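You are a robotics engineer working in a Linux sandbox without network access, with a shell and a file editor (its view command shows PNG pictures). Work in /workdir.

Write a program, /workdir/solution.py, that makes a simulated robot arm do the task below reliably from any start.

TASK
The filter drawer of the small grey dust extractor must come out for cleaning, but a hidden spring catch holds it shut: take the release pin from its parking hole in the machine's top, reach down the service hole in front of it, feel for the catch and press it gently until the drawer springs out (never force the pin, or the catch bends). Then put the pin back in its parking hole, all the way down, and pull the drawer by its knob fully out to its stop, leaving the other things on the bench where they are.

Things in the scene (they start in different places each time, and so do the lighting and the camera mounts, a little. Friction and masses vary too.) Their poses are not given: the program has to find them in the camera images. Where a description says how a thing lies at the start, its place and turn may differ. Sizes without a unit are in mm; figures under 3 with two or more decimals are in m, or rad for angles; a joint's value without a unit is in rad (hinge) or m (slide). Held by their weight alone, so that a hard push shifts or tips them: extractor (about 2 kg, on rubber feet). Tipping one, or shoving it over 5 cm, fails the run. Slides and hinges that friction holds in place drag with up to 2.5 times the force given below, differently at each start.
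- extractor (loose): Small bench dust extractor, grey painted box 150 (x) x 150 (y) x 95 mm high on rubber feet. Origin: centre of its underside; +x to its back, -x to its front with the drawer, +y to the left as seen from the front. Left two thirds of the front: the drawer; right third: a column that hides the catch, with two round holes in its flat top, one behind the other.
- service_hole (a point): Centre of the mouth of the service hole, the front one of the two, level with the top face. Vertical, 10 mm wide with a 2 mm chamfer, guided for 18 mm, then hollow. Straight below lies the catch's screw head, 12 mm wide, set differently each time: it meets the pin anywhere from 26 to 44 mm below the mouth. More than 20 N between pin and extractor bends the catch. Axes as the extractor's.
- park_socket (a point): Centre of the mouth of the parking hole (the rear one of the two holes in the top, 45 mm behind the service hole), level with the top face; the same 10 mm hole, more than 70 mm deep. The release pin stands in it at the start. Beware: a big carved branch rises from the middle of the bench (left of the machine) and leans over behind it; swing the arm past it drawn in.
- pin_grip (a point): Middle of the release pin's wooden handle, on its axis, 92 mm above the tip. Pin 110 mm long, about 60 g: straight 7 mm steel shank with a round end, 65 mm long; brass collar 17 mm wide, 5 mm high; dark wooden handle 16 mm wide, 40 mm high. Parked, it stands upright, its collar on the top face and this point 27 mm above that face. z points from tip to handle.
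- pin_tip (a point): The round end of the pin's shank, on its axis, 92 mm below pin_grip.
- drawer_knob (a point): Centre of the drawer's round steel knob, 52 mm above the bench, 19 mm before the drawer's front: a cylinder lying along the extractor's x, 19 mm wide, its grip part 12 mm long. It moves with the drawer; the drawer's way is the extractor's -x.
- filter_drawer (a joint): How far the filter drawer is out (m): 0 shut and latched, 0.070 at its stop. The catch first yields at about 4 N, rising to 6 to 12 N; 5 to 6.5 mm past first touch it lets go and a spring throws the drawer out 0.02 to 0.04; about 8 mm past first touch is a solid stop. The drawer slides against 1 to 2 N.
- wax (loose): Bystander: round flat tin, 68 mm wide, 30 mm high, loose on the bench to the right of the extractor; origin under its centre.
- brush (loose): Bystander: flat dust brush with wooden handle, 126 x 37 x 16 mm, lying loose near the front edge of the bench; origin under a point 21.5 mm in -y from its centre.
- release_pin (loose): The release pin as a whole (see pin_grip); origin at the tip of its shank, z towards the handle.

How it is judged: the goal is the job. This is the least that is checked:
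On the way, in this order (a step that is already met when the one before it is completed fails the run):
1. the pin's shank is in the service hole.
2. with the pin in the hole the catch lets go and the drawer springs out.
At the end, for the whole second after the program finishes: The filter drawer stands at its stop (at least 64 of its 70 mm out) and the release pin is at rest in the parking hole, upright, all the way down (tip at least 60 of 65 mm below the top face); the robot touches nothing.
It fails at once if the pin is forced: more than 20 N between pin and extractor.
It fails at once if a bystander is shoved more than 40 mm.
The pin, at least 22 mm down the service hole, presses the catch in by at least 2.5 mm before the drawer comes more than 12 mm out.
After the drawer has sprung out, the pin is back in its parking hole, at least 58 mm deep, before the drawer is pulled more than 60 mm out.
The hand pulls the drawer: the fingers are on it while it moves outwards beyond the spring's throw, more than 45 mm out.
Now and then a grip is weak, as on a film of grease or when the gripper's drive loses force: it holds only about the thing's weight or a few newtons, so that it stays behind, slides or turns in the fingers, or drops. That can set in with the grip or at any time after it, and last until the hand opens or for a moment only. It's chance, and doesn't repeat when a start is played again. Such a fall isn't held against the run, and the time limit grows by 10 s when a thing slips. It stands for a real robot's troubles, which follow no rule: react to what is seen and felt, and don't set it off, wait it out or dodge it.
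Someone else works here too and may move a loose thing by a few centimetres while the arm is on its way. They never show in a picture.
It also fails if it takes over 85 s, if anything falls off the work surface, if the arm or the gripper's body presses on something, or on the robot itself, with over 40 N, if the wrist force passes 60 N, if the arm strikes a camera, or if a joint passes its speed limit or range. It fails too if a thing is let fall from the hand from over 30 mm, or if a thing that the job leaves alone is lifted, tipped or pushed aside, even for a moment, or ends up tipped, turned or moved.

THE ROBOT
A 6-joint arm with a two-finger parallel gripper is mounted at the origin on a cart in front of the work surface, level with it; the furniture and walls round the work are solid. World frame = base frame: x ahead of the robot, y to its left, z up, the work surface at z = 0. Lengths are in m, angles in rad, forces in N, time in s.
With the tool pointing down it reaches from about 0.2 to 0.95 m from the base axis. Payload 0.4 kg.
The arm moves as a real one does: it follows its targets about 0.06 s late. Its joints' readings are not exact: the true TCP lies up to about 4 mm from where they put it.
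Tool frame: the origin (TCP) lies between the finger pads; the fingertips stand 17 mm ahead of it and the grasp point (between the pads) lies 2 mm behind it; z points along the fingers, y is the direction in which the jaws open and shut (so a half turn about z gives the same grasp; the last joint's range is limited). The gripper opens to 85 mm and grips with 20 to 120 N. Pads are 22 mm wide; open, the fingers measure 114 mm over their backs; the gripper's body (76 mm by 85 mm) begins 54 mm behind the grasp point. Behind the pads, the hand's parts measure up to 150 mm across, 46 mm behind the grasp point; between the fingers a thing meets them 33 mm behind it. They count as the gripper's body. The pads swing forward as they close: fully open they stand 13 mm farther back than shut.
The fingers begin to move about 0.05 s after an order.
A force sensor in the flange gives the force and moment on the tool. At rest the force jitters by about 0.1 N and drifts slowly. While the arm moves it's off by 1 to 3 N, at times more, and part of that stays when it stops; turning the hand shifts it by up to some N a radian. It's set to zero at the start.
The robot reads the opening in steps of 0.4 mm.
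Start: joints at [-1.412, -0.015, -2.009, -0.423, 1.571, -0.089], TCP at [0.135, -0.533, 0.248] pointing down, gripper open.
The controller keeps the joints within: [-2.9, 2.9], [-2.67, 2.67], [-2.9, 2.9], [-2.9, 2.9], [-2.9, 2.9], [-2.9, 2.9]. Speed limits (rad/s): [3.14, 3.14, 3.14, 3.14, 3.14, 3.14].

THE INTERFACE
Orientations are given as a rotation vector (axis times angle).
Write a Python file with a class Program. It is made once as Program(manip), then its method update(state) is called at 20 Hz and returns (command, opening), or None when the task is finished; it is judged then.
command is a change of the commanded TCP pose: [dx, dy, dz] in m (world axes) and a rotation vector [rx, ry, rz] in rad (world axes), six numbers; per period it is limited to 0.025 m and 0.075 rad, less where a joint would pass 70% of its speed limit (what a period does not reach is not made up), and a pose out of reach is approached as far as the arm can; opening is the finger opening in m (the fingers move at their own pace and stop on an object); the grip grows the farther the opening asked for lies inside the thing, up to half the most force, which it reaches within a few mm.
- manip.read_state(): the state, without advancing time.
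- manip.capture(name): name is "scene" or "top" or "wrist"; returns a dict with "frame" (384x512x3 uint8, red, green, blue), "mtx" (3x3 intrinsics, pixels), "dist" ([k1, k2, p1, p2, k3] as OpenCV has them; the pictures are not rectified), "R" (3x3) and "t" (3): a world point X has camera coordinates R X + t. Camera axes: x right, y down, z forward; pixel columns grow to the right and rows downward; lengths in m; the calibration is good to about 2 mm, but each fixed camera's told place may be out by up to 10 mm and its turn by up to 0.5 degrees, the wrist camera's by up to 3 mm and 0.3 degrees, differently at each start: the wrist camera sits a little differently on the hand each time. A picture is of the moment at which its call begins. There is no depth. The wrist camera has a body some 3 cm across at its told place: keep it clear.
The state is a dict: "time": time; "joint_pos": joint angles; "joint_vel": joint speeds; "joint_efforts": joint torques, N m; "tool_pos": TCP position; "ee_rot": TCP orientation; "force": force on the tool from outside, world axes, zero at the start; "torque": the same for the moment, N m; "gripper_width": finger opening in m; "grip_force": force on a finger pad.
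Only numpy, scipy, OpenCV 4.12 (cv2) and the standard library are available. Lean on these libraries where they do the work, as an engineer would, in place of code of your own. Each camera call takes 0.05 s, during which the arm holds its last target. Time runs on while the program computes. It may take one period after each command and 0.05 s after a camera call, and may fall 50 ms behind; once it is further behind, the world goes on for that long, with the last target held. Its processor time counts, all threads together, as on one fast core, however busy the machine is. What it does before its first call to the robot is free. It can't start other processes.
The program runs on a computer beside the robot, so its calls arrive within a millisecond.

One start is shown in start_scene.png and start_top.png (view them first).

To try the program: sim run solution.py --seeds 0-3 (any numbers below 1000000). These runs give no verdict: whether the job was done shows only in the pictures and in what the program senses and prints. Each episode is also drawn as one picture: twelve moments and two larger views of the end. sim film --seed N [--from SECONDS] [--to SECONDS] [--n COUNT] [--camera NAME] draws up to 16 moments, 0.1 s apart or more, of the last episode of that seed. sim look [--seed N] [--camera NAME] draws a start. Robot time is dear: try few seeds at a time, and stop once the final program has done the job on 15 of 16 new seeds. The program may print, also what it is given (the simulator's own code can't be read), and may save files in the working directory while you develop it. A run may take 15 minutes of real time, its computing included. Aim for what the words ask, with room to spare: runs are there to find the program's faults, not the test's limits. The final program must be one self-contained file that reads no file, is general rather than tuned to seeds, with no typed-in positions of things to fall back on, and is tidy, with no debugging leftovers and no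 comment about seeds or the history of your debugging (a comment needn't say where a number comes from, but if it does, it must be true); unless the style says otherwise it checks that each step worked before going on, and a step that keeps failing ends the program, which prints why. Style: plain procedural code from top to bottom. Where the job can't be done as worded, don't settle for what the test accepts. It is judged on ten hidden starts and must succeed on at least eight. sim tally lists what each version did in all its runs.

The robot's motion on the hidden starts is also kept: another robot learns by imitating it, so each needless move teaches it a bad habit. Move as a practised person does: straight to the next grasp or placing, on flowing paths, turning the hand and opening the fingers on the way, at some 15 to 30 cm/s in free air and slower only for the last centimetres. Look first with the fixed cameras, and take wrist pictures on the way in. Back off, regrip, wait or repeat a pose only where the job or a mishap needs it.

```bash
cd /workdir; ls -la; sim --help; nproc; python3 -c "import cv2,scipy,numpy;print(cv2.__version__,scipy.__version__,numpy.__version__)"; pip list 2>/dev/null
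```

View /workdir/start_scene.png

View /workdir/start_top.png

```text
total 580
drwxr-xr-x  3 agent agent   4096 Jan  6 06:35 .
drwxr-xr-x 23 root  root    4096 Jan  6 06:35 ..
drwxr-xr-x  2 agent agent   4096 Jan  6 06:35 pics
-rw-r--r--  1 agent agent 301821 Jan  1  1970 start_scene.png
-rw-r--r--  1 agent agent 275711 Jan  1  1970 start_top.png
usage: sim [-h] {run,look,film,tally} ...

positional arguments:
  {run,look,film,tally}

options:
  -h, --help            show this help message and exit
4
4.12.0 1.16.1 2.3.5
```

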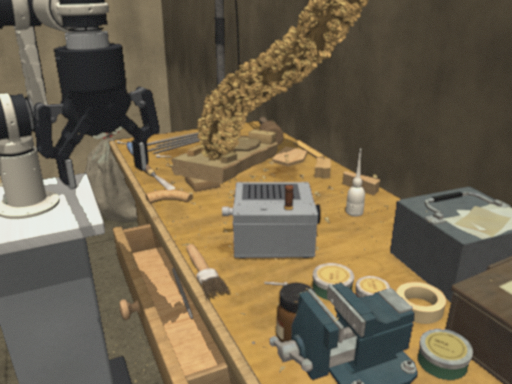

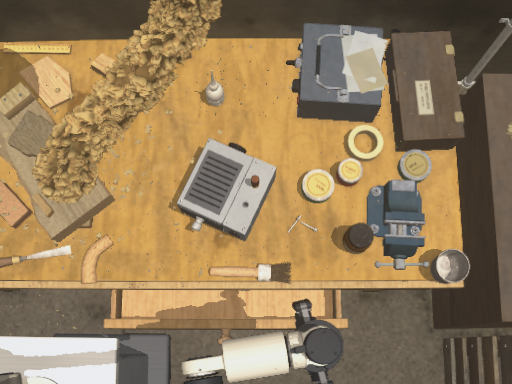

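```bash
cd /workdir; for c in run look film tally; do sim $c -h; done; for s in 1 2 3 4 5 6; do sim look --seed $s --camera top; done; sim look --seed 1 --camera wrist; ls pics
```

```text
usage: sim run [-h] [--seeds SEEDS] [--film] program

positional arguments:
  program

options:
  -h, --help     show this help message and exit
  --seeds SEEDS
  --film
usage: sim look [-h] [--seed SEED] [--camera CAMERA]

options:
  -h, --help       show this help message and exit
  --seed SEED
  --camera CAMERA
usage: sim film [-h] [--seed SEED] [--from START] [--to STOP] [--n N]
                [--camera CAMERA]

options:
  -h, --help       show this help message and exit
  --seed SEED
  --from START
  --to STOP
  --n N
  --camera CAMERA
usage: sim tally [-h] [program]

positional arguments:
  program

options:
  -h, --help  show this help message and exit
picture: /workdir/pics/look_1.png
picture: /workdir/pics/look_2.png
picture: /workdir/pics/look_3.png
picture: /workdir/pics/look_4.png
picture: /workdir/pics/look_5.png
picture: /workdir/pics/look_6.png
picture: /workdir/pics/look_7.png
look_1.png
look_2.png
look_3.png
look_4.png
look_5.png
look_6.png
look_7.png
```

```bash
cd /workdir; python3 -c "
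import cv2,numpy as np
I=[cv2.imread(f'pics/look_{i}.png') for i in range(1,8)]
print([i.shape for i in I])
cv2.imwrite('m.png',np.vstack([np.hstack(I[:3]),np.hstack(I[3:6])]))"
```

View /workdir/m.png

View /workdir/pics/look_7.png

```text
[(384, 512, 3), (384, 512, 3), (384, 512, 3), (384, 512, 3), (384, 512, 3), (384, 512, 3), (384, 512, 3)]
```

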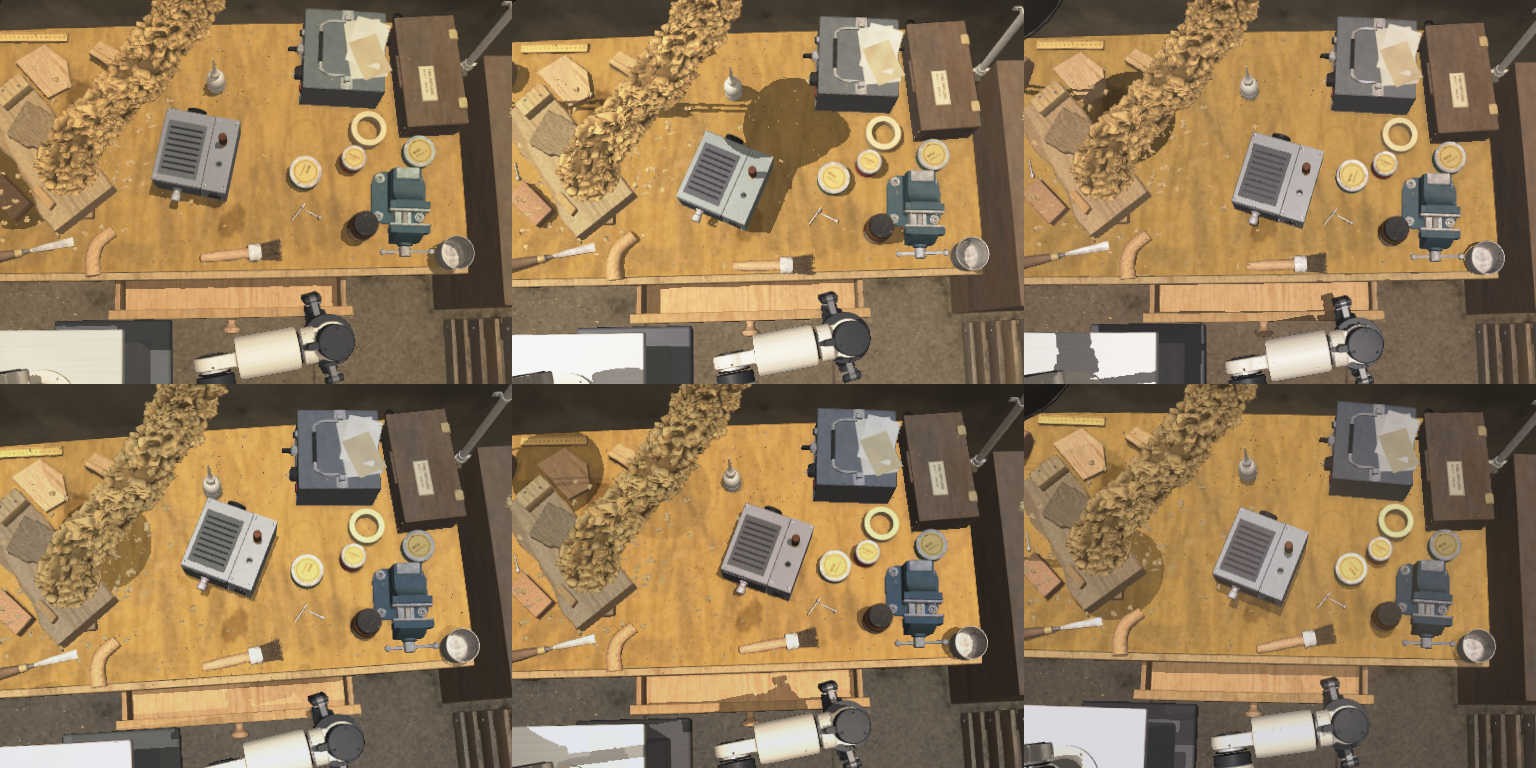

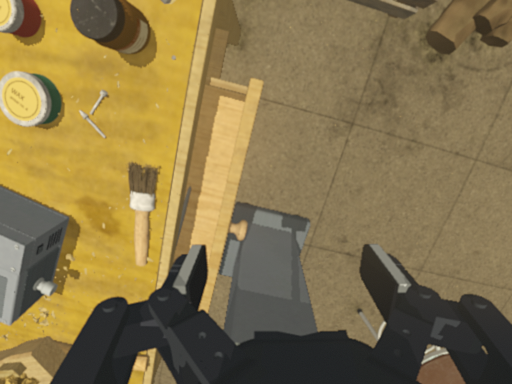

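```bash
cd /workdir; mkdir -p data; cat > probe.py <<'E'
import numpy as np, pickle, time, os
class Program:
    def __init__(s, m):
        s.m=m
    def update(s, st):
        d={n:s.m.capture(n) for n in ("scene","top","wrist")}
        d['state']=st
        f=f"/workdir/data/start_{time.time():.3f}_{np.random.default_rng().integers(1e6)}.pkl"
        pickle.dump(d,open(f,'wb'))
        np.set_printoptions(precision=4,suppress=True)
        print(f); print(st)
        for n in ("scene","top","wrist"):
            c=d[n]; print(n,c['mtx'].ravel(),c['dist'],-c['R'].T@c['t'],c['R'].ravel())
        return None
E
time sim run probe.py --seeds 0-1; ls data pics
```

```text
seed 0: ran (1.45 s)
  peaks (forces smoothed over 0.04 s; joint_speed as a share of its limit): {'wrist_N': 0.01, 'joint_speed': 0.0}
  printed:
    /workdir/data/start_1799217473.462_136177.pkl
    {'time': 0.0, 'joint_pos': array([-1.4121, -0.0151, -2.0088, -0.4189,  1.5681, -0.0892]), 'joint_vel': array([ 0.0004, -0.0006, -0.0006,  0.0004, -0.0011, -0.0003]), 'joint_efforts': array([  0.0094, -16.7843,  16.2737,  -2.8609,   0.    ,   0.0046]), 'tool_pos': array([ 0.1343, -0.5325,  0.2476]), 'ee_rot': array([-2.4784,  1.9293,  0.0075]), 'force': array([0., 0., 0.]), 'torque': array([-0.0001, -0.001 ,  0.0006]), 'grip_force': 0.0, 'gripper_width': 0.085442}
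    scene [463.7585   0.     258.0178   0.     463.7585 196.0999   0.       0.
       1.    ] [-0.0602  0.      0.      0.      0.    ] [ 0.0812 -1.1188  0.4725] [ 0.8972 -0.4406 -0.0315 -0.2205 -0.3849 -0.8962  0.3827  0.811  -0.4425]
    top [671.386    0.     253.5306   0.     671.386  197.9503   0.       0.
       1.    ] [-0.1143  0.      0.      0.      0.    ] [ 0.1667 -0.4054  1.387 ] [-0.0075 -1.      0.0007 -0.9798  0.0072 -0.2     0.2    -0.0021 -0.9798]
    wrist [269.762    0.     259.9729   0.     269.762  189.9698   0.       0.
       1.    ] [-0.0537  0.      0.      0.      0.    ] [ 0.1692 -0.6084  0.3729] [-0.969  -0.2469  0.0026 -0.2329  0.9177  0.3218 -0.0818  0.3112 -0.9468]
seed 1: ran (1.45 s)
  peaks (forces smoothed over 0.04 s; joint_speed as a share of its limit): {'wrist_N': 0.01, 'joint_speed': 0.0}
  printed:
    /workdir/data/start_1799217471.028_285468.pkl
    {'time': 0.0, 'joint_pos': array([-1.4121, -0.0151, -2.0088, -0.4189,  1.5681, -0.0892]), 'joint_vel': array([-0.0004, -0.0001, -0.0004,  0.0009,  0.0011,  0.0007]), 'joint_efforts': array([  0.0119, -16.7994,  16.2794,  -2.8592,   0.0128,   0.0107]), 'tool_pos': array([ 0.1343, -0.5325,  0.2476]), 'ee_rot': array([-2.4784,  1.9293,  0.0075]), 'force': array([0., 0., 0.]), 'torque': array([0.0114, 0.0076, 0.0043]), 'grip_force': 0.0, 'gripper_width': 0.085442}
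    scene [463.7585   0.     258.0178   0.     463.7585 196.0999   0.       0.
       1.    ] [-0.0602  0.      0.      0.      0.    ] [ 0.0991 -1.0992  0.4714] [ 0.8952 -0.4457 -0.0024 -0.2002 -0.3971 -0.8957  0.3983  0.8022 -0.4447]
    top [671.386    0.     253.5306   0.     671.386  197.9503   0.       0.
       1.    ] [-0.1143  0.      0.      0.      0.    ] [ 0.1615 -0.4146  1.3793] [-0.0189 -0.9998  0.0007 -0.9842  0.0185 -0.1764  0.1763 -0.004  -0.9843]
    wrist [269.762    0.     259.9729   0.     269.762  189.9698   0.       0.
       1.    ] [-0.0537  0.      0.      0.      0.    ] [ 0.1692 -0.6084  0.3729] [-0.969  -0.2469  0.0026 -0.2329  0.9177  0.3218 -0.0818  0.3112 -0.9468]
2 run
data:
start_1799217471.028_285468.pkl
start_1799217473.462_136177.pkl

pics:
look_1.png
look_2.png
look_3.png
look_4.png
look_5.png
look_6.png
look_7.png

real	0m15.296s
user	0m0.037s
sys	0m0.004s
```

```bash
cd /workdir; cat > util.py <<'E'
import numpy as np, cv2, pickle, glob
from scipy.spatial.transform import Rotation as Rot
np.set_printoptions(precision=4,suppress=True,linewidth=160)
def proj(c,X):
    return cv2.projectPoints(np.asarray(X,float).reshape(-1,3),cv2.Rodrigues(c['R'])[0],c['t'],c['mtx'],np.asarray(c['dist']))[0].reshape(-1,2)
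def ray(c,uv):
    n=cv2.undistortPoints(np.asarray(uv,float).reshape(-1,1,2),c['mtx'],np.asarray(c['dist'])).reshape(-1,2)
    return -c['R'].T@c['t'], np.c_[n,np.ones(len(n))]@c['R']
def onz(c,uv,z):
    o,d=ray(c,uv); return o+d*((z-o[2])/d[:,2])[:,None]
def crop(c,X,h=70,k=6):
    u,v=proj(c,X)[0].astype(int); im=cv2.copyMakeBorder(c['frame'],300,300,300,300,0)
    return cv2.resize(im[v-h+300:v+h+300,u-h+300:u+h+300,::-1],None,fx=k,fy=k,interpolation=cv2.INTER_CUBIC),(u-h,v-h)
E
python3 -c "
from util import *
d=pickle.load(open(sorted(glob.glob('data/start*'))[1],'rb'))
s=d['state'];R=Rot.from_rotvec(s['ee_rot']).as_matrix();c=d['wrist']
print(R); print(R.T@(-c['R'].T@c['t']-s['tool_pos'])); print(R.T@c['R'].T)
print(onz(d['top'],[[228,190],[245,204],[197,224]],.095))
X=onz(d['top'],[[228,190]],.095)[0]
a,o=crop(d['top'],X,64,6);b,o2=crop(d['scene'],X,64,6);print(o,o2)
cv2.imwrite('m.png',np.hstack([a,b]))
"
```

View /workdir/m.png

```text
[[ 0.2453 -0.9694 -0.0033]
 [-0.9694 -0.2454  0.0036]
 [-0.0043  0.0023 -1.    ]]
[ 0.0816 -0.015  -0.1257]
[[ 0.0016 -0.9482 -0.3177]
 [ 1.      0.0014  0.0007]
 [-0.0002 -0.3177  0.9482]]
[[ 0.4468 -0.3581  0.095 ]
 [ 0.4184 -0.3914  0.095 ]
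 [ 0.3794 -0.2976  0.095 ]]
(np.int64(164), np.int64(125)) (np.int64(196), np.int64(114))
```

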